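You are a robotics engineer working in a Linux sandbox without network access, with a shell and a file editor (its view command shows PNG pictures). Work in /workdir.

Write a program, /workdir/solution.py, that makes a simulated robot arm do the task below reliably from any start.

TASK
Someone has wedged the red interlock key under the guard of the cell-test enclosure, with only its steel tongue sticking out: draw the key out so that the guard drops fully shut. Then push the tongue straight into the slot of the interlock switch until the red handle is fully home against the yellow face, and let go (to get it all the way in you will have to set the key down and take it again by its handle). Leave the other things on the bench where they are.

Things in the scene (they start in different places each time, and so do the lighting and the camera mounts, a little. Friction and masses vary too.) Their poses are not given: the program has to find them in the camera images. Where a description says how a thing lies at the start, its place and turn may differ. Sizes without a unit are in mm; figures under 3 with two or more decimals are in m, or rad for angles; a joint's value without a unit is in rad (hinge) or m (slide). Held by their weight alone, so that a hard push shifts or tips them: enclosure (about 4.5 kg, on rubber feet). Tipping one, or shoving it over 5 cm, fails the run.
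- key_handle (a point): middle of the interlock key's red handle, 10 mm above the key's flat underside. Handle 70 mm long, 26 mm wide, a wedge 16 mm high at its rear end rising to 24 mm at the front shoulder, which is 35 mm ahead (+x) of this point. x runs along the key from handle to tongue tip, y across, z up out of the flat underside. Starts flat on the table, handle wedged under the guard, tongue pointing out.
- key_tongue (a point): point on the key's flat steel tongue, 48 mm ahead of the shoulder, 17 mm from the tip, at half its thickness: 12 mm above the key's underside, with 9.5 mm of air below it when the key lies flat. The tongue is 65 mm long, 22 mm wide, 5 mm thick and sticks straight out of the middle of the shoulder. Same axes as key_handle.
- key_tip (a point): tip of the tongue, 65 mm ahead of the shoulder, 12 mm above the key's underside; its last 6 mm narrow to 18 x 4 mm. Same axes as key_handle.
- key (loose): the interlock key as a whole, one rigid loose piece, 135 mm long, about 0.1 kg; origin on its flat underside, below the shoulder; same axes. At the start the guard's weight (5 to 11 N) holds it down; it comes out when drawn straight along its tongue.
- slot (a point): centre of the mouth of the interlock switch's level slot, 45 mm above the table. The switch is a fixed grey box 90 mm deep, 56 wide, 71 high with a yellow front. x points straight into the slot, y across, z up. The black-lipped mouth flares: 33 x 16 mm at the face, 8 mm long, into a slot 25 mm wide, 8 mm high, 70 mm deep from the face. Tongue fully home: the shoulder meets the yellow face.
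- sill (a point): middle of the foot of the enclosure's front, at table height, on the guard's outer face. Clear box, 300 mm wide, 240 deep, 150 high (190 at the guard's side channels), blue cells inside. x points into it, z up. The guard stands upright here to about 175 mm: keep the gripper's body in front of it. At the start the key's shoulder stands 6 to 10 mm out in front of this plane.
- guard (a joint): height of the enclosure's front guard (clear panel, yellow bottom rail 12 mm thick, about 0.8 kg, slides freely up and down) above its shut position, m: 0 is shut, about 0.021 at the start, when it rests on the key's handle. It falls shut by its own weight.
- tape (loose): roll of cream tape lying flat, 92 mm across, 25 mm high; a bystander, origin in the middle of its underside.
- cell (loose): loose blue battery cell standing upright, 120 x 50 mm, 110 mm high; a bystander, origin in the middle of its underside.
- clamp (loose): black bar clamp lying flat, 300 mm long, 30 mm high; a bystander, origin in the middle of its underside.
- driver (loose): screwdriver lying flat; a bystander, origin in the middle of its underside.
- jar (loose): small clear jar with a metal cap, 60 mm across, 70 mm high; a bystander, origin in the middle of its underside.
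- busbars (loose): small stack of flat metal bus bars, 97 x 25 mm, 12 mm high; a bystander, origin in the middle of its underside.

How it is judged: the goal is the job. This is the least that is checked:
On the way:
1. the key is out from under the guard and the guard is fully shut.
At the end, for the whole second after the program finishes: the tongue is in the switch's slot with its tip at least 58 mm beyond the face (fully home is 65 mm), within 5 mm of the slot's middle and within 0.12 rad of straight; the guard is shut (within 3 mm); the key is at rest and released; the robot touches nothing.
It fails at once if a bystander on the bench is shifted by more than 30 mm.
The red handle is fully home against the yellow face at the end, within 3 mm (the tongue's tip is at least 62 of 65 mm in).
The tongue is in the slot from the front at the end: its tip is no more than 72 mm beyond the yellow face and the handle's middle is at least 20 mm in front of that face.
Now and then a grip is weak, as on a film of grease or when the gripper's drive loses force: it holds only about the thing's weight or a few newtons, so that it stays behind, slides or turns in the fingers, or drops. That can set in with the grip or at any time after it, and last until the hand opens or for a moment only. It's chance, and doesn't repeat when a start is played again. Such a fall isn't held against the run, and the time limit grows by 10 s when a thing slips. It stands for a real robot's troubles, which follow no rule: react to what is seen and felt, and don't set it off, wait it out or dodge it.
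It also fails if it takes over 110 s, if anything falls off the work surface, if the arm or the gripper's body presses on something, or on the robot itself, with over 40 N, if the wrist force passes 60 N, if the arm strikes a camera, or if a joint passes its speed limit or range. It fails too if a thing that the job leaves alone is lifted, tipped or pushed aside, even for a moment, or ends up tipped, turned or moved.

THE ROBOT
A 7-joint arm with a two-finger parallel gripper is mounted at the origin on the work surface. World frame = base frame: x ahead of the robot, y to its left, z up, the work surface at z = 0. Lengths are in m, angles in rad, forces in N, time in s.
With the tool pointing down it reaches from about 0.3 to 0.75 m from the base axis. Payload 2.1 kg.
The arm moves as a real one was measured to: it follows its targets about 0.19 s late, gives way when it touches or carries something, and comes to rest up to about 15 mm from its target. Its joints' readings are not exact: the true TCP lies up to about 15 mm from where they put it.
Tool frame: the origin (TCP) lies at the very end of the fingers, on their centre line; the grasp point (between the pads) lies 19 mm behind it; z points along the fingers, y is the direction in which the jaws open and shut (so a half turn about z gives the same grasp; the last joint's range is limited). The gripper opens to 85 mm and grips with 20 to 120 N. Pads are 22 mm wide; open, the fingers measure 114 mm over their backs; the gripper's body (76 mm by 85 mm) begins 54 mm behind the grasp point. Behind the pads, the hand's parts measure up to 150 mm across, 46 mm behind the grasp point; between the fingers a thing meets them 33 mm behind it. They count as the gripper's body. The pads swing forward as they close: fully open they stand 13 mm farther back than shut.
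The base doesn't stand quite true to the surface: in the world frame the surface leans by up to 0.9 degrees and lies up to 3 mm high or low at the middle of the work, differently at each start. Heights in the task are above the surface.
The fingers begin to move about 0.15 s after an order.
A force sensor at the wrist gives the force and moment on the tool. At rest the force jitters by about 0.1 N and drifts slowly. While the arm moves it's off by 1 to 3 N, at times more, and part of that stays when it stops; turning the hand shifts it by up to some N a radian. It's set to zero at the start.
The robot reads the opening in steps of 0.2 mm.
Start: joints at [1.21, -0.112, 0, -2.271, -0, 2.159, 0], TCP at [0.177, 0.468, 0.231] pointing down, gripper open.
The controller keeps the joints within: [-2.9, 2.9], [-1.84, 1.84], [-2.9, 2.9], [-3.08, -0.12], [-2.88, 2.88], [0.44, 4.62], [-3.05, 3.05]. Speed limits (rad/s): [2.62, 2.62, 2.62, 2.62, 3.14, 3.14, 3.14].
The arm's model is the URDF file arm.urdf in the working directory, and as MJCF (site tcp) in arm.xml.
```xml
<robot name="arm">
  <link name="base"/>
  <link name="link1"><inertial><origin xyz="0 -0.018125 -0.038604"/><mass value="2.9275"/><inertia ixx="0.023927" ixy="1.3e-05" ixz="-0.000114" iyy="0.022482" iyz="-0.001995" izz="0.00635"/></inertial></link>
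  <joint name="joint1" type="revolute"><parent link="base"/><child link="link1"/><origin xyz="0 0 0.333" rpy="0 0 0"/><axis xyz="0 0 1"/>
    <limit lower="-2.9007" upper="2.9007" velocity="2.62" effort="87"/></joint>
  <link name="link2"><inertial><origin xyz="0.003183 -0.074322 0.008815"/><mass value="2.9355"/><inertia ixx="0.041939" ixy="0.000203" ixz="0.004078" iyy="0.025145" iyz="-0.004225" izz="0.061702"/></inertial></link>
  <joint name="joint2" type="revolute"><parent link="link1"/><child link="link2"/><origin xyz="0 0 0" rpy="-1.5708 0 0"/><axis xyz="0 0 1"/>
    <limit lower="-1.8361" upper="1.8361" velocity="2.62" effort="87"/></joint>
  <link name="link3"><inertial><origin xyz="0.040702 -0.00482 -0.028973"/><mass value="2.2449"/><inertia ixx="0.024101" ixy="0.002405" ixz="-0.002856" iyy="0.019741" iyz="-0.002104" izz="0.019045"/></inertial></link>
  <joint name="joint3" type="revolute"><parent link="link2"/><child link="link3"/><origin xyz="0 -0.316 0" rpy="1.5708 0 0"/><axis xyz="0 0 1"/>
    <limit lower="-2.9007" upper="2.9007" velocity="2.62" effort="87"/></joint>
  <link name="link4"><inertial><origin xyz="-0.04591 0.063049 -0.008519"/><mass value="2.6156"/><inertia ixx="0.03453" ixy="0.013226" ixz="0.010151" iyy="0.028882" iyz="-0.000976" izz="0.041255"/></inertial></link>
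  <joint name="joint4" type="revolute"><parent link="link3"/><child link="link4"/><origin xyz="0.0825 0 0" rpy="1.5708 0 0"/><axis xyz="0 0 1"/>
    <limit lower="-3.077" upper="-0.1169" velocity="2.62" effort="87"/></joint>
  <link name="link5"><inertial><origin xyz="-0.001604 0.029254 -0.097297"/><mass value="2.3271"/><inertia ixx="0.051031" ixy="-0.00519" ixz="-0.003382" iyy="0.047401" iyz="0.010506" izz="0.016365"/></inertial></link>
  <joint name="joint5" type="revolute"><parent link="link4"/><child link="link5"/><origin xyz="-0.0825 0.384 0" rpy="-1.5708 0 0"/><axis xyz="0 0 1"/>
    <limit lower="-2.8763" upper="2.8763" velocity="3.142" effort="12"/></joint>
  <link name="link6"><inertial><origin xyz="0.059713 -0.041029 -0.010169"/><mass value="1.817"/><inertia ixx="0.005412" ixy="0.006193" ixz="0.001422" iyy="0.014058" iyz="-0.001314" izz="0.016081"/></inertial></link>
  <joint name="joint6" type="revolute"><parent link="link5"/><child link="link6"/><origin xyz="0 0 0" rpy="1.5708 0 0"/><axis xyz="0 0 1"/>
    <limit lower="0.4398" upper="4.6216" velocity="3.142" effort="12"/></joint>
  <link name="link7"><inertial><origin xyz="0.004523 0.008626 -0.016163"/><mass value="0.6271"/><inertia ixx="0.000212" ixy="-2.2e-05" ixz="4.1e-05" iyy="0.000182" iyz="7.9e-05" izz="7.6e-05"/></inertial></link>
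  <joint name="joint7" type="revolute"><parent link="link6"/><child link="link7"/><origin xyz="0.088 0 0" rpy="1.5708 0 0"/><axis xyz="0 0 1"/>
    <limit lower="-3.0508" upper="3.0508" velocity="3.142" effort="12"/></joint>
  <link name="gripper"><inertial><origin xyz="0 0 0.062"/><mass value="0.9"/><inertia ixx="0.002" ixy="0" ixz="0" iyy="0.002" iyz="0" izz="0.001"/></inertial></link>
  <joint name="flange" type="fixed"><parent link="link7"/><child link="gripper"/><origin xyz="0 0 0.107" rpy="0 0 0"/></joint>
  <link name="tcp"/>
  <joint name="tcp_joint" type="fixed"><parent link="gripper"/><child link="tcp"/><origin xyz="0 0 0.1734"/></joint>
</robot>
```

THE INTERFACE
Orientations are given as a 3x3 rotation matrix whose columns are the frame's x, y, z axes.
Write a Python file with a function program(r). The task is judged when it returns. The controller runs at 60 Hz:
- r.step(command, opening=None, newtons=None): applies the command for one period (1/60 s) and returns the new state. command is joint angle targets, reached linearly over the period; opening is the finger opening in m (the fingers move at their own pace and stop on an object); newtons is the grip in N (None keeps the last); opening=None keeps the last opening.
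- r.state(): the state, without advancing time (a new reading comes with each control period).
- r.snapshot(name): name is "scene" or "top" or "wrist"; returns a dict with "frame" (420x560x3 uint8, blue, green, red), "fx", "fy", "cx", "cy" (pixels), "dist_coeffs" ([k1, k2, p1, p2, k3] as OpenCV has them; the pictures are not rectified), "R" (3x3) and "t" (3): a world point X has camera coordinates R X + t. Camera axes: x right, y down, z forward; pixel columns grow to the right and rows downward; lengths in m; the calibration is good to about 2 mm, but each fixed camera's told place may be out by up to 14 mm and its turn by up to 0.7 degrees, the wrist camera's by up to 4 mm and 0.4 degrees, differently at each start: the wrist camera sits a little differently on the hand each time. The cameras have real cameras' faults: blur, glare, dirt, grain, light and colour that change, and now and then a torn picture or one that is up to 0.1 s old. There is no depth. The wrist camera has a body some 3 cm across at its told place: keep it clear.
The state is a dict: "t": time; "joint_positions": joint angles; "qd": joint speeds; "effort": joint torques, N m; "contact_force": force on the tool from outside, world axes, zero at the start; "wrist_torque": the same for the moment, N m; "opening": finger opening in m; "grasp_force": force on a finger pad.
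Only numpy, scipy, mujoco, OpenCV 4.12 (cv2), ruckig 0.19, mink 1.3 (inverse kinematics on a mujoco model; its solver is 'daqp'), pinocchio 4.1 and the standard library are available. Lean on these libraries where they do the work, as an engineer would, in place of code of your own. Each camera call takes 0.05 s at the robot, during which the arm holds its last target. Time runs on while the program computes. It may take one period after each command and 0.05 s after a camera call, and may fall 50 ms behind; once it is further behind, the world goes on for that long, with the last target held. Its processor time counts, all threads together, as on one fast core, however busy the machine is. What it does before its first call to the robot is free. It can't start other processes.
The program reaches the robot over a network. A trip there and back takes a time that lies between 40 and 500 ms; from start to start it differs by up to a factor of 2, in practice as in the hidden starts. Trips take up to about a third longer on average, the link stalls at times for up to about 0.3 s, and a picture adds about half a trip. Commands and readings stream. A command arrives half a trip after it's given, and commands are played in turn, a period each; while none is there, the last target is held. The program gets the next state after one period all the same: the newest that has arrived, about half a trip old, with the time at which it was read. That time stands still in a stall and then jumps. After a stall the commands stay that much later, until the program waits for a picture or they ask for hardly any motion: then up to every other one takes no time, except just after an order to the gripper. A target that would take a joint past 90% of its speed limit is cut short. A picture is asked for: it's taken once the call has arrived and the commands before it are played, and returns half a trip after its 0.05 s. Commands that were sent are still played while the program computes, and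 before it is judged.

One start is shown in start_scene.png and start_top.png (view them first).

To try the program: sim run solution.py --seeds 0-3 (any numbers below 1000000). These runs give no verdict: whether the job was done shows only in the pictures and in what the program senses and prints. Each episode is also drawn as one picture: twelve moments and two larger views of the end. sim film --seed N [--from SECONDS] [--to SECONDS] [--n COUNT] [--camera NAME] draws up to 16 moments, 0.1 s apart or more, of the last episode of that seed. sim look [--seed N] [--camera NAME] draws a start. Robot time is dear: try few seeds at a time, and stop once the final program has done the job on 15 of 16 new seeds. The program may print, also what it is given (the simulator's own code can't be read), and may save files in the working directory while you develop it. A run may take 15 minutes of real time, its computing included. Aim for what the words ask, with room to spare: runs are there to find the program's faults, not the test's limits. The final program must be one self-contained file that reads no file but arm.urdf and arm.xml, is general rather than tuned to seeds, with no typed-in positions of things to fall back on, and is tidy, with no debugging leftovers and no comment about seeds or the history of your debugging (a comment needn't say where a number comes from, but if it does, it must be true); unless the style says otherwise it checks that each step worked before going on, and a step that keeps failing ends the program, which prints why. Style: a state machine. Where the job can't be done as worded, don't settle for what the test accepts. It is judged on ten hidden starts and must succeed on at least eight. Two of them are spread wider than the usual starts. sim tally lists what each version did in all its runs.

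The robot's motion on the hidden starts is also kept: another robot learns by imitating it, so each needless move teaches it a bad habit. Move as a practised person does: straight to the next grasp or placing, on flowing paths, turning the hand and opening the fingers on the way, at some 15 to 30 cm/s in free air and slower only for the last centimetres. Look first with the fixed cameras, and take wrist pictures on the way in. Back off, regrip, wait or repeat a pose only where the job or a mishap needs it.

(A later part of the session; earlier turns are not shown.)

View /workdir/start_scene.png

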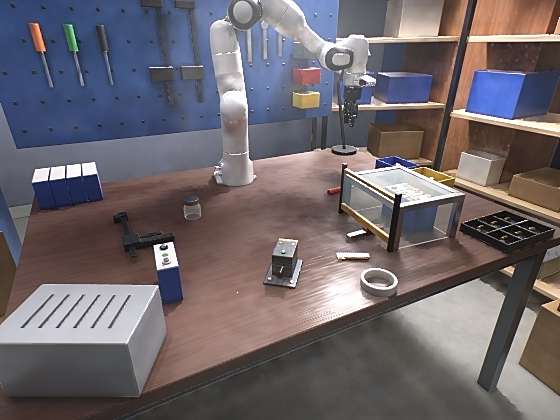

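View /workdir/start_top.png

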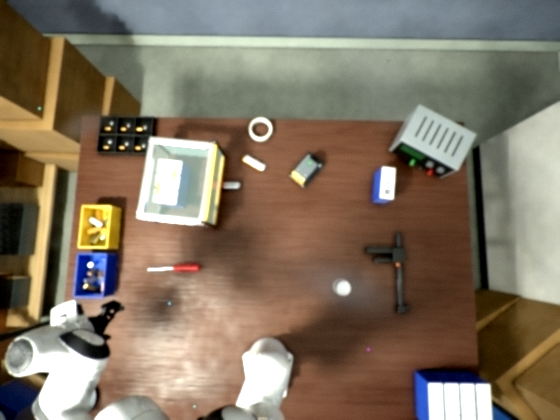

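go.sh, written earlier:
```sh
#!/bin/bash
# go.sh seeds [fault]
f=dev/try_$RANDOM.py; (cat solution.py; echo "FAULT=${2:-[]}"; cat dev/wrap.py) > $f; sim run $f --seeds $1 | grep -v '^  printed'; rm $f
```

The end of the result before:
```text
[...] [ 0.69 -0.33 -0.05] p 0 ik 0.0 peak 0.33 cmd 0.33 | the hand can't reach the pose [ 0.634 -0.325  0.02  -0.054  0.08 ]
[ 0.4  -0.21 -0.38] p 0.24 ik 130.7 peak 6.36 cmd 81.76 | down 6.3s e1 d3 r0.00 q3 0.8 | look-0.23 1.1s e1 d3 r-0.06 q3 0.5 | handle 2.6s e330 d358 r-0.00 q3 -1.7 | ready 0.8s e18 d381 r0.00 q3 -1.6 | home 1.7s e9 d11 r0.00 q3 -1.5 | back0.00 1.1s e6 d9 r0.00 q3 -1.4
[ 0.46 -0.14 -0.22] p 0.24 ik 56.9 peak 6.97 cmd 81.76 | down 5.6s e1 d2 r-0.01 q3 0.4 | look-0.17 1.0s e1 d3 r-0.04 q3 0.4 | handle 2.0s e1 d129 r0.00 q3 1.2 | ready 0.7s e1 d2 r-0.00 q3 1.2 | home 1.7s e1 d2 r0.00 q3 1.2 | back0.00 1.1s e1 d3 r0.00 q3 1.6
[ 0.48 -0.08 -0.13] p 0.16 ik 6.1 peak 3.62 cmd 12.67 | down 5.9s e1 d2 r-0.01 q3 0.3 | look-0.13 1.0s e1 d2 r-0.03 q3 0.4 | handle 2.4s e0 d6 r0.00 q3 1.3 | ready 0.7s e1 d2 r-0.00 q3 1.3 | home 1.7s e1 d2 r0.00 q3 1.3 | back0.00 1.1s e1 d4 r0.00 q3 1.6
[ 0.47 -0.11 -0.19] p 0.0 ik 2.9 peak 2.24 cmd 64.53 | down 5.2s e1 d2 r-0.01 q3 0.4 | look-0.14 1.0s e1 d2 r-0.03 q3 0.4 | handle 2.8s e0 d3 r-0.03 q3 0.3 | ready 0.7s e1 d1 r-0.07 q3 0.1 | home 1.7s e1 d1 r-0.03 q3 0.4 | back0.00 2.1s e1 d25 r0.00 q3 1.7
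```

```bash
cd /workdir && cat -n solution.py | sed -n 1,520p
```

```bash
cd /workdir && cat -n solution.py | sed -n 520,1100p; cat dev/fake.py; cat dev/go.sh dev/ed.py
```

```text
     1	"""Draw the interlock key from under the guard and push it home into the switch.
     2	
     3	The key is drawn out by its tongue, set down in front of the switch, taken again by
     4	its handle and pushed in. The fixed cameras give the rough layout, the wrist camera
     5	the exact poses. Job is the state machine; each of its states returns the next one.
     6	
     7	A pose is (x, y, z, yaw, pitch) in the arm's own frame, in m and rad. The hand's yaw
     8	points to its camera's side, so that the camera looks down on the key's tongue.
     9	"""
    10	from collections import Counter
    11	from itertools import product
    12	from typing import NamedTuple
    13	
    14	import cv2
    15	import mink
    16	import mujoco
    17	import numpy as np
    18	import ruckig
    19	from scipy.optimize import least_squares
    20	from scipy.spatial.transform import Rotation
    21	
    22	cv2.setNumThreads(1)
    23	
    24	X, Y, Z, YAW, PITCH, ROLL = range(6)
    25	JOINTS = slice(6, 13)
    26	PERIOD = 1 / 60
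    27	TIME_LIMIT = 110
    28	
    29	# The key, measured from its underside below the shoulder.
    30	TIP, REAR = 0.065, -0.070
    31	TONGUE_WIDTH, HANDLE_WIDTH = 0.022, 0.026
    32	STANDOUT = 0.008  # of the wedged key's shoulder from the guard
    33	SLOT_LIFT = 0.033  # raises the tongue of a lying key to the slot
    34	
    35	TONGUE_GRASP, HANDLE_GRASP = 0.048, -0.025
    36	TONGUE_PITCH = 0.08  # leans the gripper's body away from the guard
    37	GRIP = 60
    38	KEY_WEIGHT = 1.0
    39	DRAG = 5.0  # typical friction on the wedged key
    40	FAST, BRISK, SLOW, CREEP = 0.30, 0.20, 0.08, 0.05
    41	
    42	
    43	class Failure(Exception):
    44	    """The job can't be finished; the message says why."""
    45	
    46	
    47	# ------------------------------------------------------------------ poses
    48	
    49	def rotation(pose):
    50	    cy, sy, cp, sp = np.cos(pose[YAW]), np.sin(pose[YAW]), np.cos(pose[PITCH]), np.sin(pose[PITCH])
    51	    return np.array([[cy * cp, -sy, cy * sp], [sy * cp, cy, sy * sp], [-sp, 0, cp]])
    52	
    53	
    54	def moved(pose, ahead=0.0, left=0.0, up=0.0, turn=0.0, pitch=None):
    55	    """The pose shifted along its heading, across it and upward, then turned."""
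    56	    c, s = np.cos(pose[YAW]), np.sin(pose[YAW])
    57	    out = pose[:5] + np.array([ahead * c - left * s, ahead * s + left * c, up, turn, 0])
    58	    if pitch is not None:
    59	        out[PITCH] = pitch
    60	    return out
    61	
    62	
    63	def offset(frame, pose):
    64	    """(ahead, left, up, turn) that moves frame onto pose."""
    65	    c, s = np.cos(frame[YAW]), np.sin(frame[YAW])
    66	    dx, dy, dz, turn = pose[:4] - frame[:4]
    67	    return np.array([c * dx + s * dy, c * dy - s * dx, dz, (turn + np.pi) % (2 * np.pi) - np.pi])
    68	
    69	
    70	def heading(pose):
    71	    return np.array([np.cos(pose[YAW]), np.sin(pose[YAW]), 0])
    72	
    73	
    74	# ------------------------------------------------------------------ shapes
    75	
    76	GREY, STEEL, RED, YELLOW, GREEN, DARK = range(6)
    77	
    78	
    79	class Block:
    80	    """A box of one colour, in mm, whose top may slope along x."""
    81	
    82	    # Corner number = 4 * (x end) + 2 * (y end) + (z end); faces run anticlockwise.
    83	    FACES = np.array([(0, 1, 3, 2), (4, 6, 7, 5), (0, 4, 5, 1), (2, 3, 7, 6), (0, 2, 6, 4), (1, 5, 7, 3)])
    84	
    85	    def __init__(self, colour, xs, ys, zs, rear_top=None, joined=False):
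    86	        """joined: the +x face lies against another block and is never seen."""
    87	        self.colour = colour
    88	        self.corners = np.array(list(product(xs, ys, zs))) / 1000
    89	        if rear_top is not None:
    90	            self.corners[[1, 3], Z] = rear_top / 1000
    91	        a, b, c, _ = self.corners[self.FACES.T]
    92	        normals = np.cross(b - a, c - a)
    93	        self.normals = normals / np.linalg.norm(normals, axis=1, keepdims=True)
    94	        self.levels = (self.normals * a).sum(1)
    95	        self.showing = np.array([True, not joined, True, True, True, True])
    96	        sides = {(face[k - 1], face[k]): i for i, face in enumerate(self.FACES) for k in range(4)}
    97	        self.edges = self.corners[np.array(list(sides))]
    98	        self.edge_faces = np.array([(i, sides[edge[::-1]]) for edge, i in sides.items()])
    99	
   100	    def outline(self, eye):
   101	        """The edges of the silhouette seen from eye, running anticlockwise."""
   102	        inside, outside = ((self.normals @ eye > self.levels) & self.showing)[self.edge_faces.T]
   103	        return self.edges[inside & ~outside]
   104	
   105	    def hides(self, points, eye, beyond=False):
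   106	        """Which sight lines meet the block before their points (or anywhere, if beyond)."""
   107	        rate = self.normals @ (points - eye).T + 1e-12
   108	        reach = (self.levels - 1e-4 - self.normals @ eye)[:, None] / rate
   109	        enter = np.where(rate < 0, reach, -np.inf).max(0)
   110	        leave = np.where(rate > 0, reach, np.inf).min(0)
   111	        return (enter < leave) & (beyond | (enter < 1))
   112	
   113	
   114	class Shape:
   115	    """Blocks whose outlines are looked for in a picture.
   116	
   117	    say weighs the colours, clear blocks hide nothing, and skip marks points that show no edge.
   118	    """
   119	
   120	    def __init__(self, blocks, say, clear=(), skip=None):
   121	        self.solid, self.blocks, self.say, self.skip = blocks, [*blocks, *clear], say, skip
   122	        self.colours = np.array([block.colour for block in self.blocks])
   123	        self.middle = np.mean([block.corners for block in blocks], axis=(0, 1))
   124	
   125	    def samples(self, pose, eye, density, screens=()):
   126	        """Visible outline points, their directions and colours; screens are (shape, pose) in the way."""
   127	        turn = rotation(pose)
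   128	        own_eye = (eye - pose[:3]) @ turn
   129	        outlines = [block.outline(own_eye) for block in self.blocks]
   130	        a, b = np.vstack(outlines).transpose(1, 0, 2)
   131	        sight = (a - own_eye) / np.linalg.norm(a - own_eye, axis=1, keepdims=True)
   132	        apparent = np.linalg.norm(b - a - sight * ((b - a) * sight).sum(1, keepdims=True), axis=1)
   133	        # Short edges get more than their share: they alone fix the place along the long ones.
   134	        counts = np.rint(density * np.sqrt(1000 * apparent) * (apparent > 0.003)).astype(int)
   135	        edge = np.repeat(np.arange(len(a)), counts)
   136	        share = (np.arange(len(edge)) - (np.cumsum(counts) - counts)[edge] + 0.5) / counts[edge]
   137	        tangents = (b - a)[edge]
   138	        points = a[edge] + share[:, None] * tangents
   139	        owners = np.repeat(np.arange(len(outlines)), [len(o) for o in outlines])[edge]
   140	        colours = self.colours[owners]
   141	
   142	        seen = ~self.skip(*(1000 * points.T)) if self.skip else np.ones(len(points), bool)
   143	        for i, block in enumerate(self.solid):
   144	            seen &= (owners == i) | ~block.hides(points, own_eye, colours == block.colour)
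   145	        for shape, place in screens:
   146	            local = (np.vstack([points @ turn.T + pose[:3], eye]) - place[:3]) @ rotation(place)
   147	            for block in shape.solid:
   148	                seen &= ~block.hides(local[:-1], local[-1])
   149	        return points[seen], tangents[seen], colours[seen]
   150	
   151	
   152	def tongue_root(x, y, z):
   153	    """Here the steel mirrors the handle."""
   154	    return (np.abs(x) < 0.01) & (np.abs(y) < 11.1) & (np.abs(z - 12) < 3)
   155	
   156	
   157	# In pictures the handle's rear edge shows about 2 mm short of its full length.
   158	KEY_BLOCKS = [Block(STEEL, (0, 59), (-11, 11), (9.5, 14.5)), Block(STEEL, (58, 65), (-9, 9), (10, 14)),
   159	              Block(RED, (-68, 0), (-13, 13), (0, 24), rear_top=16)]
   160	KEY = Shape(KEY_BLOCKS, {STEEL: 2, RED: 1}, skip=tongue_root)
   161	HELD_KEY = Shape(KEY_BLOCKS, {STEEL: 3, RED: 1}, skip=lambda x, y, z: tongue_root(x, y, z) | (x < -8))
   162	HANDLE = Shape(KEY_BLOCKS[2:], {RED: 1}, skip=lambda x, y, z: (x > -0.01) & (z < 23.9))
   163	TONGUE = Shape([Block(STEEL, (0, 65), (-11, 11), (9.5, 14.5))], {STEEL: 1})
   164	
   165	# The switch, from the table below the middle of its face: front, body, lamp and base plate.
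   166	SWITCH = Shape([Block(YELLOW, (0, 8), (-28, 28), (6, 71), joined=True), Block(GREY, (8, 90), (-28, 28), (6, 71)),
   167	                Block(GREEN, (63, 73), (-5, 5), (71, 74))], {YELLOW: 2, GREY: 2, GREEN: 1},
   168	               clear=[Block(GREY, (0, 124), (-40, 40), (0, 6))],
   169	               skip=lambda x, y, z: (z < 6.1) & (np.abs(y) < 29) & (x < 91))
   170	STRIP = Shape([Block(YELLOW, (0, 8), (-28, 28), (70.8, 71))], {YELLOW: 1})  # the top of its yellow front
   171	
   172	# The enclosure, from its sill, with the guard resting on the key.
   173	GUARD = Shape([Block(YELLOW, (0, 12), (-140, 140), zs) for zs in ((21, 42), (165, 176))], {YELLOW: 1})
   174	ENCLOSURE = Shape(GUARD.blocks + [Block(DARK, (-2, 12), ys, (0, 190)) for ys in ((-151, -140), (140, 151))],
   175	                  {YELLOW: 3, DARK: 2, GREY: 2}, clear=[Block(GREY, (12, 253), (-150, 150), (0, 150))])
   176	
   177	# The open hand, from its TCP: fingers, their links and the palm.
   178	OPEN_HAND = Shape([Block(DARK, (-14, 14), ys, (8, 60)) for ys in ((-60, -38), (38, 60))]
   179	                  + [Block(DARK, (-20, 20), ys, (55, 100)) for ys in ((-75, -26), (26, 75))]
   180	                  + [Block(DARK, (-38, 38), (-43, 43), (88, 120))], {})
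   181	
   182	
   183	# ------------------------------------------------------------------ vision
   184	
   185	class View:
   186	    """A rectified picture with one map for each colour of the shapes."""
   187	
   188	    def __init__(self, shot):
   189	        border = 20
   190	        lens = np.array([[shot["fx"], 0, shot["cx"]], [0, shot["fy"], shot["cy"]], [0, 0, 1]])
   191	        pinhole = lens + [[0, 0, border], [0, 0, border], [0, 0, 0]]
   192	        self.eye = -np.array(shot["R"]).T @ shot["t"]
   193	        self.matrix = pinhole @ shot["R"]
   194	
   195	        frame = np.ascontiguousarray(shot["frame"])
   196	        ring = np.array([[1, 1, 1], [1, 0, 1], [1, 1, 1]], np.uint8)
   197	        frame = np.clip(frame, cv2.erode(frame, ring), cv2.dilate(frame, ring))  # removes stuck pixels
   198	        width, height = frame.shape[1] + 2 * border, frame.shape[0] + 2 * border
   199	        grid = cv2.initUndistortRectifyMap(lens, np.array(shot["dist_coeffs"]), None, pinhole,
   200	                                           (width, height), cv2.CV_32FC1)
   201	        self.image = cv2.remap(frame.astype(np.float32), *grid, cv2.INTER_LINEAR, borderMode=cv2.BORDER_REPLICATE)
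   202	        self.valid = cv2.remap(np.ones(frame.shape[:2], np.uint8), *grid, cv2.INTER_NEAREST)
   203	
   204	        b, g, r = cv2.split(cv2.GaussianBlur(self.image, (0, 0), 0.8))
   205	        bench = np.s_[height // 3:2 * height // 3:3, width // 4:3 * width // 4:3]
   206	        total = b + g + r
   207	        total += 4 + 0.1 * np.median(total[bench])
   208	        # The maps are scaled so that a step of 1 is a clear edge, also in a washed-out picture.
   209	        vivid = np.float32(np.clip(np.median((r - g)[bench] / total[bench]) / 0.11, 0.35, 1))
   210	        red, self.yellow, green = np.stack([r - g, np.minimum(r, g) - b, g - np.maximum(r, b)]) / (total * vivid)
   211	        light = np.log(total) / vivid
   212	        self.maps = np.stack([-red / 0.04, light / 0.8 - red / 0.06, red / 0.08,
   213	                              self.yellow / 0.06 + light / 0.8, green / 0.04, -light / 0.3])
   214	
   215	    def project(self, points):
   216	        p = (points - self.eye) @ self.matrix.T
   217	        return p[..., :2] / np.maximum(p[..., 2:], 1e-3)
   218	
   219	    def place(self, pose, points, tangents):
   220	        """Pixels and outward normals of outline samples."""
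   221	        turn = rotation(pose)
   222	        world = points @ turn.T + pose[:3]
   223	        pixels = self.project(world)
   224	        along = self.project(world + 0.01 * tangents @ turn.T) - pixels
   225	        along /= np.linalg.norm(along, axis=1, keepdims=True) + 1e-12
   226	        return pixels, along[:, ::-1] * (-1, 1)
   227	
   228	    def blank(self, mask, shape, pose, margin):
   229	        """Clear the shape's picture, and margin pixels around it, in a mask."""
   230	        for block in shape.blocks:
   231	            hull = cv2.convexHull(np.rint(self.project(block.corners @ rotation(pose).T + pose[:3])).astype(np.int32))
   232	            cv2.fillConvexPoly(mask, hull, 0)
   233	            cv2.polylines(mask, [hull], True, 0, 2 * margin + 1)
   234	
   235	    @staticmethod
   236	    def lookup(layer, pixels):
   237	        return cv2.remap(layer, np.atleast_2d(pixels[..., 0]).astype(np.float32),
   238	                         np.atleast_2d(pixels[..., 1]).astype(np.float32), cv2.INTER_NEAREST).reshape(pixels.shape[:-1])
   239	
   240	    def scores(self, shape, pose, shifts, density, gap, screens=()):
   241	        """How well the outline matches (-1 to 1) with the pose moved by each shift.
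   242	
   243	        Each sample compares its colour map gap pixels inside and outside the outline.
   244	        """
   245	        points, tangents, colours = shape.samples(pose, self.eye, density, screens)
   246	        _, normals = self.place(pose, points, tangents)
   247	        base = ((points @ rotation(pose).T + pose[:3] - self.eye) @ self.matrix.T).astype(np.float32)
   248	        step = (self.matrix @ shifts.T).astype(np.float32)
   249	        total = np.zeros(len(shifts))
   250	        for colour, say in shape.say.items():
   251	            own = colours == colour
   252	            if not own.any():
   253	                continue
   254	            depth = base[own, 2:] + step[2]
   255	            u, v = (base[own, :1] + step[0]) / depth, (base[own, 1:2] + step[1]) / depth
   256	            du, dv = (gap * normals[own].T[..., None]).astype(np.float32)
   257	            inner, outer = (cv2.remap(self.maps[colour], u + k * du, v + k * dv, cv2.INTER_NEAREST) for k in (-1, 1))
   258	            valid = cv2.remap(self.valid, u, v, cv2.INTER_NEAREST)
   259	            contrast = np.clip(inner - outer, -1, 1) * valid
   260	            total += say * contrast.sum(0) / np.maximum(valid.sum(0, dtype=np.int32), 0.7 * own.sum())
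   261	        return total / sum(shape.say.values())
   262	
   263	    def best(self, shape, centre, reach, step, turns, density, gap, lifts=(0,), screens=()):
   264	        """The best pose, and its score, on a grid of reach (ahead, left) about centre.
   265	
   266	        Lifts move the shape along its sight line, which changes little but its size.
< truncated lines 267-272 >
...ved(centre, turn=t), shifts, density, gap, screens) for t in turns])
   273	        i, j = np.unravel_index(scores.argmax(), scores.shape)
   274	        return moved(centre, turn=turns[i]) + (*shifts[j], 0, 0), scores[i, j]
   275	
   276	    def find(self, shape, guess, reach, turn, rise, screens=()):
   277	        """Search a wrist picture about a guess, coarsely and then finely."""
   278	        def span(limit, step):
   279	            return step * np.arange(-round(limit / step), round(limit / step) + 1)
   280	
   281	        pose, _ = self.best(shape, guess, reach, 0.003, span(turn, 0.09), 0.9, 4, span(rise, 0.011), screens)
   282	        return self.best(shape, pose, (0.003, 0.003), 0.001, span(0.06, 0.03), 1.5, 1.5,
   283	                         span(min(rise, 0.009), 0.003), screens)
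   284	
   285	    def edges(self, pixels, normals, colours, reach):
   286	        """Where the picture's edge lies along each normal, in pixels, and how clear it is."""
   287	        steps = np.arange(-reach - 3, reach + 3.1, 0.5)
   288	        lines = (pixels[:, None] + steps[:, None] * normals[:, None]).astype(np.float32)
   289	        rows = np.arange(len(pixels))
   290	        profile = np.stack([cv2.remap(m, lines, None, cv2.INTER_LINEAR) for m in self.maps])[colours, rows]
   291	        drop = (profile[:, 3:-9] - profile[:, 9:-3]) * np.exp(-0.5 * (steps[6:-6] / reach) ** 2)
   292	        # Colour ratios lean toward the darker side, so the raw colours give the exact place.
   293	        window = drop.argmax(1)[:, None] + np.arange(1, 12)
   294	        raw = cv2.remap(self.image, lines, None, cv2.INTER_LINEAR)[rows[:, None], window]
   295	        slope = np.maximum((np.diff(raw, axis=1) * (raw[:, -1:] - raw[:, :1])).sum(2), 0) ** 2 + 1e-9
   296	        where = (slope * (steps[window[:, 1:]] - 0.25)).sum(1) / slope.sum(1)
   297	        return where, np.clip(drop.max(1) - 0.15, 0, 1) * self.lookup(self.valid, pixels + where[:, None] * normals)
   298	
   299	    def fit(self, shape, pose, spread, screens=(), density=3):
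   300	        """Fit the outline to the picture's edges; returns the pose and the share of it that matches.
   301	
   302	        spread is how far each coordinate is expected to be off (0 holds it).
   303	        """
   304	        pose, free = np.array(pose), np.array(spread) > 0
   305	        # Bright things bloom: the last unknown moves every edge toward its darker side.
   306	        prior, scale = np.r_[pose[free], 0.15], np.r_[np.array(spread)[free], 0.15]
   307	        for reach in (4, 2.5, 2.5):
   308	            points, tangents, colours = shape.samples(pose, self.eye, density, screens)
   309	            if not len(points):
   310	                return pose, 0.0
   311	            pixels, normals = self.place(pose, points, tangents)
   312	            where, weight = self.edges(pixels, normals, colours, reach)
   313	            found = pixels + where[:, None] * normals
   314	            inner, outer = (self.lookup(self.maps[DARK], found + k * normals) for k in (-3, 3))
   315	            bloom = np.tanh(0.5 * (outer - inner))
   316	
   317	            def misses(values):
   318	                pose[free] = values[:-1]
   319	                shown = self.project(points @ rotation(pose).T + pose[:3])
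   320	                return ((shown - found) * normals).sum(1) + values[-1] * bloom
   321	
   322	            def residuals(values):
   323	                miss = misses(values)
   324	                softened = np.sign(miss) * np.sqrt(np.log1p((miss / 0.7) ** 2))
   325	                return np.r_[0.5 * softened * weight, (values - prior) / scale]
   326	
   327	            miss = misses(least_squares(residuals, np.r_[pose[free], prior[-1]], x_scale=scale, max_nfev=8).x)
   328	        in_sight = self.lookup(self.valid, pixels).sum()
   329	        return pose, ((np.abs(miss) < 1.5) & (weight > 0.2)).sum() / max(in_sight, 0.7 * len(pixels))
   330	
   331	    def at_height(self, shape, pose, height):
   332	        """The pose slid along its sight line to the given height."""
   333	        sight = pose[:3] + rotation(pose) @ shape.middle - self.eye
   334	        return pose + (*((height - pose[Z]) * sight / sight[Z]), 0, 0)
   335	
   336	
   337	def survey(views, shape, turns, spots):
   338	    """Search the fixed cameras' views for a shape whose origin lies on one of the spots.
   339	
   340	    Returns the candidates, best first, each a (pose, score) for every view: the
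   341	    cameras' errors make them disagree by some centimetres.
   342	    """
   343	    # Both shapes have a yellow bar above their origin, so only the yellowest spots are tried.
   344	    bar = max(block.corners[:, Z].max() for block in shape.blocks if block.colour == YELLOW)
   345	    centre, guesses = spots.mean(0), []
   346	    for view in views:
   347	        ridge = cv2.blur(cv2.morphologyEx(view.yellow, cv2.MORPH_TOPHAT, np.ones((11, 11))), (3, 3))
   348	        hint = view.lookup(cv2.dilate(ridge, np.ones((5, 5))), view.project(spots + (0, 0, bar)))
   349	        tried = spots[np.argsort(-hint)[:len(spots) // 5]]
   350	        scores = np.array([view.scores(shape, np.r_[centre, turn, 0], tried - centre, 0.6, 2.2) for turn in turns])
   351	        peaks = scores.max(0)
   352	        for _ in range(3):
   353	            i = peaks.argmax()
   354	            guess = np.r_[tried[i], turns[scores[:, i].argmax()], 0]
   355	            peaks[np.linalg.norm(tried - tried[i], axis=1) < 0.06] = -1
   356	            if all(np.linalg.norm((guess - other) * (1, 1, 1, 0.2, 0)) > 0.03 for other in guesses):
   357	                guesses.append(guess)
   358	    found = [[view.best(shape, guess, (0.045, 0.045), 0.005, (-0.09, 0, 0.09), 0.8, 2) for view in views]
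   359	             for guess in guesses]
   360	    return sorted(found, key=lambda candidate: -sum(score for _, score in candidate))
   361	
   362	
   363	def bench_spots(step):
   364	    """A grid on the part of the bench that the hand can work on."""
   365	    spots = np.mgrid[0.1:0.85:step, -0.7:0.7:step, :1].reshape(3, -1).T
   366	    radius = np.linalg.norm(spots, axis=1)
   367	    return spots[(radius > 0.3) & (radius < 0.85)]
   368	
   369	
   370	def find_guard(view, guess):
   371	    """The pose, straight above or below a guess, at which the guard's rails are seen, and its score."""
   372	    lifts = np.arange(-0.04, 0.0401, 0.001)
   373	    scores = view.scores(GUARD, guess, np.outer(lifts, (0, 0, 1)), 3, 1.5)
   374	    return moved(guess, up=np.median(lifts[scores > scores.max() - 0.08])), scores.max()
   375	
   376	
   377	# ------------------------------------------------------------------ free space
   378	
   379	def clearance(points, pose, xs, half_width):
   380	    """Distance on the bench from points to a rectangle on a pose's axis."""
   381	    local = (points[..., :2] - pose[:2]) @ rotation(moved(pose, pitch=0))[:2, :2]
   382	    along = np.maximum(xs[0] - local[..., 0], local[..., 0] - xs[1])
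   383	    across = np.abs(local[..., 1]) - half_width
   384	    return np.hypot(np.maximum(along, 0), np.maximum(across, 0)) + np.minimum(np.maximum(along, across), 0)
   385	
   386	
   387	def enclosure_gap(points, sill):
   388	    return clearance(points, sill, (0, 0.255), 0.152)
   389	
   390	
   391	def switch_gap(points, switch):
   392	    return clearance(points, switch, (0, 0.124), 0.04)
   393	
   394	
   395	def footprint(poses, *patches):
   396	    """Bench points covered by patches (x from, x to, half width) that move with the poses."""
   397	    local = np.array([(x, y) for x0, x1, half in patches for x in np.linspace(x0, x1, 2 + int((x1 - x0) / 0.02))
   398	                      for y in np.linspace(-half, half, 3 + 2 * int(half / 0.02))])
   399	    return np.array([pose[:2] + local @ rotation(moved(pose, pitch=0))[:2, :2].T for pose in poses])
   400	
   401	
   402	class Clutter:
   403	    """Whatever the top camera shows on the bench besides the given (shape, pose) things."""
   404	
   405	    CELL = 0.004
   406	    CORNER = np.array([0.0, -0.7])
   407	
   408	    def __init__(self, view, things):
   409	        def above_surroundings(layer):
   410	            levels = np.clip(128 + 10 * (layer - np.median(layer)), 0, 255).astype(np.uint8)
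   411	            return (cv2.blur(levels, (3, 3)).astype(np.float32) - cv2.medianBlur(levels, 45)) / 10
   412	
   413	        # Bystanders are greyer or brighter than the wood, and unlike glare they have sharp outlines.
   414	        grey, bright = above_surroundings(view.maps[GREY]), above_surroundings(-view.maps[DARK])
   415	        sharp = sum(cv2.morphologyEx(view.maps[c], cv2.MORPH_GRADIENT, np.ones((5, 5))) for c in (GREY, DARK)) > 2
   416	        lit = view.image.min(2) > 12
   417	        mask = (sharp & lit & ((grey > 1) | (bright > 0.7) & (grey > 0.3))).astype(np.uint8)
   418	        for shape, pose in things:
   419	            view.blank(mask, shape, pose, 4)
   420	        mask = cv2.morphologyEx(mask, cv2.MORPH_OPEN, np.ones((3, 3)))
   421	        cells = np.mgrid[:250, :350, :1].reshape(3, 250, 350).transpose(1, 2, 0) * self.CELL + (*self.CORNER, 0.02)
   422	        self.gaps = self.CELL * cv2.distanceTransform(1 - view.lookup(mask, view.project(cells)), cv2.DIST_L2, 3)
   423	        self.shift = np.zeros(2)  # from the top camera's frame to the arm's
   424	
   425	    def gap(self, points):
   426	        cells = np.rint((points - self.shift - self.CORNER) / self.CELL).astype(int)
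   427	        return self.gaps[tuple(np.moveaxis(np.clip(cells, 0, np.array(self.gaps.shape) - 1), -1, 0))]
   428	
   429	
   430	def lack(gaps, wanted):
   431	    return max(wanted - gaps.min(), 0)
   432	
   433	
   434	# ------------------------------------------------------------------ arm
   435	
   436	class Leg(NamedTuple):
   437	    """One stretch of a move."""
   438	    pose: np.ndarray
   439	    speed: float
   440	    opening: float | None = None  # ordered as the leg begins
   441	    force: np.ndarray | tuple = (0, 0, 0)  # expected to be needed while it lasts
   442	    loose: bool = False  # the yaw may fall short to spare the arm a contortion
   443	
   444	
   445	class Kinematics:
   446	    """A posture is the hand's pose, its roll and the seven joint angles that go with them."""
   447	
   448	    LOW = np.array([-2.8, -1.75, -2.8, -3.02, -2.8, 0.55, -3.01])
   449	    HIGH = np.array([2.8, 1.75, 2.8, -0.3, 2.8, 4.5, 3.01])
   450	    DOWN = np.diag([-1.0, 1.0, -1.0])
   451	
   452	    def __init__(self):
   453	        self.model = mujoco.MjModel.from_xml_path("arm.xml")
   454	        self.model.jnt_range[:] = np.c_[self.LOW, self.HIGH]
   455	        self.data = mujoco.MjData(self.model)
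   456	        self.configuration = mink.Configuration(self.model)
   457	        self.limits = [mink.ConfigurationLimit(self.model)]
   458	        self.hand = mink.FrameTask("tcp", "site", position_cost=10, orientation_cost=3)
   459	        self.stay = mink.PostureTask(self.model, cost=0)
   460	
   461	    def posture(self, q):
   462	        self.data.qpos[:] = q
   463	        mujoco.mj_kinematics(self.model, self.data)
   464	        x, y, z = self.data.site_xpos[0]
   465	        yaw, pitch, roll = Rotation.from_matrix(self.data.site_xmat[0].reshape(3, 3) @ self.DOWN).as_euler("ZYX")
   466	        highest = np.arctan2(y, x) + 1.0  # the yaw is counted on the turn that the last joint covers
   467	        return np.r_[x, y, z, highest - (highest - yaw) % (2 * np.pi), pitch, roll, q]
   468	
   469	    def joints(self, posture, q, rounds=1, turn_costs=(3, 3, 3), joint_costs=(0.03, 0.03, 0.1, 0.03, 0.03, 0.03, 0.03)):
   470	        """Joint angles, improved from q, that put the hand as in the posture and stay near its joints."""
   471	        turn = Rotation.from_euler("ZYX", posture[YAW:ROLL + 1]).as_matrix() @ self.DOWN
   472	        self.hand.set_target(mink.SE3.from_rotation_and_translation(mink.SO3.from_matrix(turn), posture[:3]))
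   473	        self.hand.set_orientation_cost(turn_costs)
   474	        self.stay.set_target(posture[JOINTS])
   475	        self.stay.set_cost(joint_costs)
   476	        self.configuration.update(np.clip(q, self.LOW, self.HIGH))
   477	        for _ in range(rounds):
   478	            step = mink.solve_ik(self.configuration, [self.hand, self.stay], 1.0, "daqp",
   479	                                 damping=1e-4, limits=self.limits)
   480	            self.configuration.integrate_inplace(step / max(1, np.abs(step).max() / 0.3), 1.0)
   481	            if np.abs(step).max() < 1e-3:
   482	                break
   483	        return self.configuration.q.copy()
   484	
   485	    def solve(self, pose, previous, loose=False):
   486	        """The posture for a pose that follows on from the previous one.
   487	
   488	        The elbow stays as it is until the last joint nears its stop. Then it swings out, and the
   489	        hand may roll a little, as far as the slot's play allows.
   490	        """
   491	        wanted = np.r_[pose[:5], 0, previous[JOINTS]]
   492	        elbow_only = (0, 0, 0.04, 0, 0.005, 0, 0)
   493	        q = self.joints(wanted, previous[JOINTS], 30, (0.3, 3, 0.1 if loose else 3), elbow_only)
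   494	        if abs(self.posture(q)[ROLL]) > 0.05 and not loose:
   495	            q = self.joints(wanted, q + (-0.5, 0, 0.5, 0, 0, 0, 0), 40, (1, 3, 3), elbow_only)
   496	        found = self.posture(q)
   497	        *shift, turn = np.abs(offset(wanted, found))
   498	        if max(shift) > 0.004 or abs(found[ROLL]) > 0.08 or turn > (0.8 if loose else 0.03):
   499	            raise Failure(f"the hand can't reach the pose {np.round(pose[:5], 3)}")
   500	        return found
   501	
   502	    def dynamics(self, q):
   503	        """The inertia and the Jacobians of the flange and of the TCP's position."""
   504	        model, data = self.model, self.data
   505	        data.qpos[:] = q
   506	        mujoco.mj_forward(model, data)
   507	        inertia, flange, tcp = np.zeros((7, 7)), np.zeros((6, 7)), np.zeros((3, 7))
   508	        for row, unit in zip(inertia, np.eye(7)):
   509	            mujoco.mj_mulM(model, data, row, unit)
   510	        mujoco.mj_jacBody(model, data, flange[:3], flange[3:], model.body("gripper").id)
   511	        mujoco.mj_jacSite(model, data, tcp, None, 0)
   512	        return inertia, flange, tcp
   513	
   514	
   515	class Arm:
   516	    """Flowing moves of a soft arm: targets are set off by what its springs need to follow the path."""
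   517	
   518	    # Springs and dampers at the joints and at the flange, and the joints' friction and offsets.
   519	    JOINT_SPRING, JOINT_DAMPER = np.array([40, 30, 50, 25, 35, 25, 10.0]), np.array([4, 6, 5, 5, 3, 2, 1.0])
   520	    FLANGE_SPRING, FLANGE_DAMPER = np.repeat([380, 15.0], 3), np.repeat([37, 2.0], 3)
```

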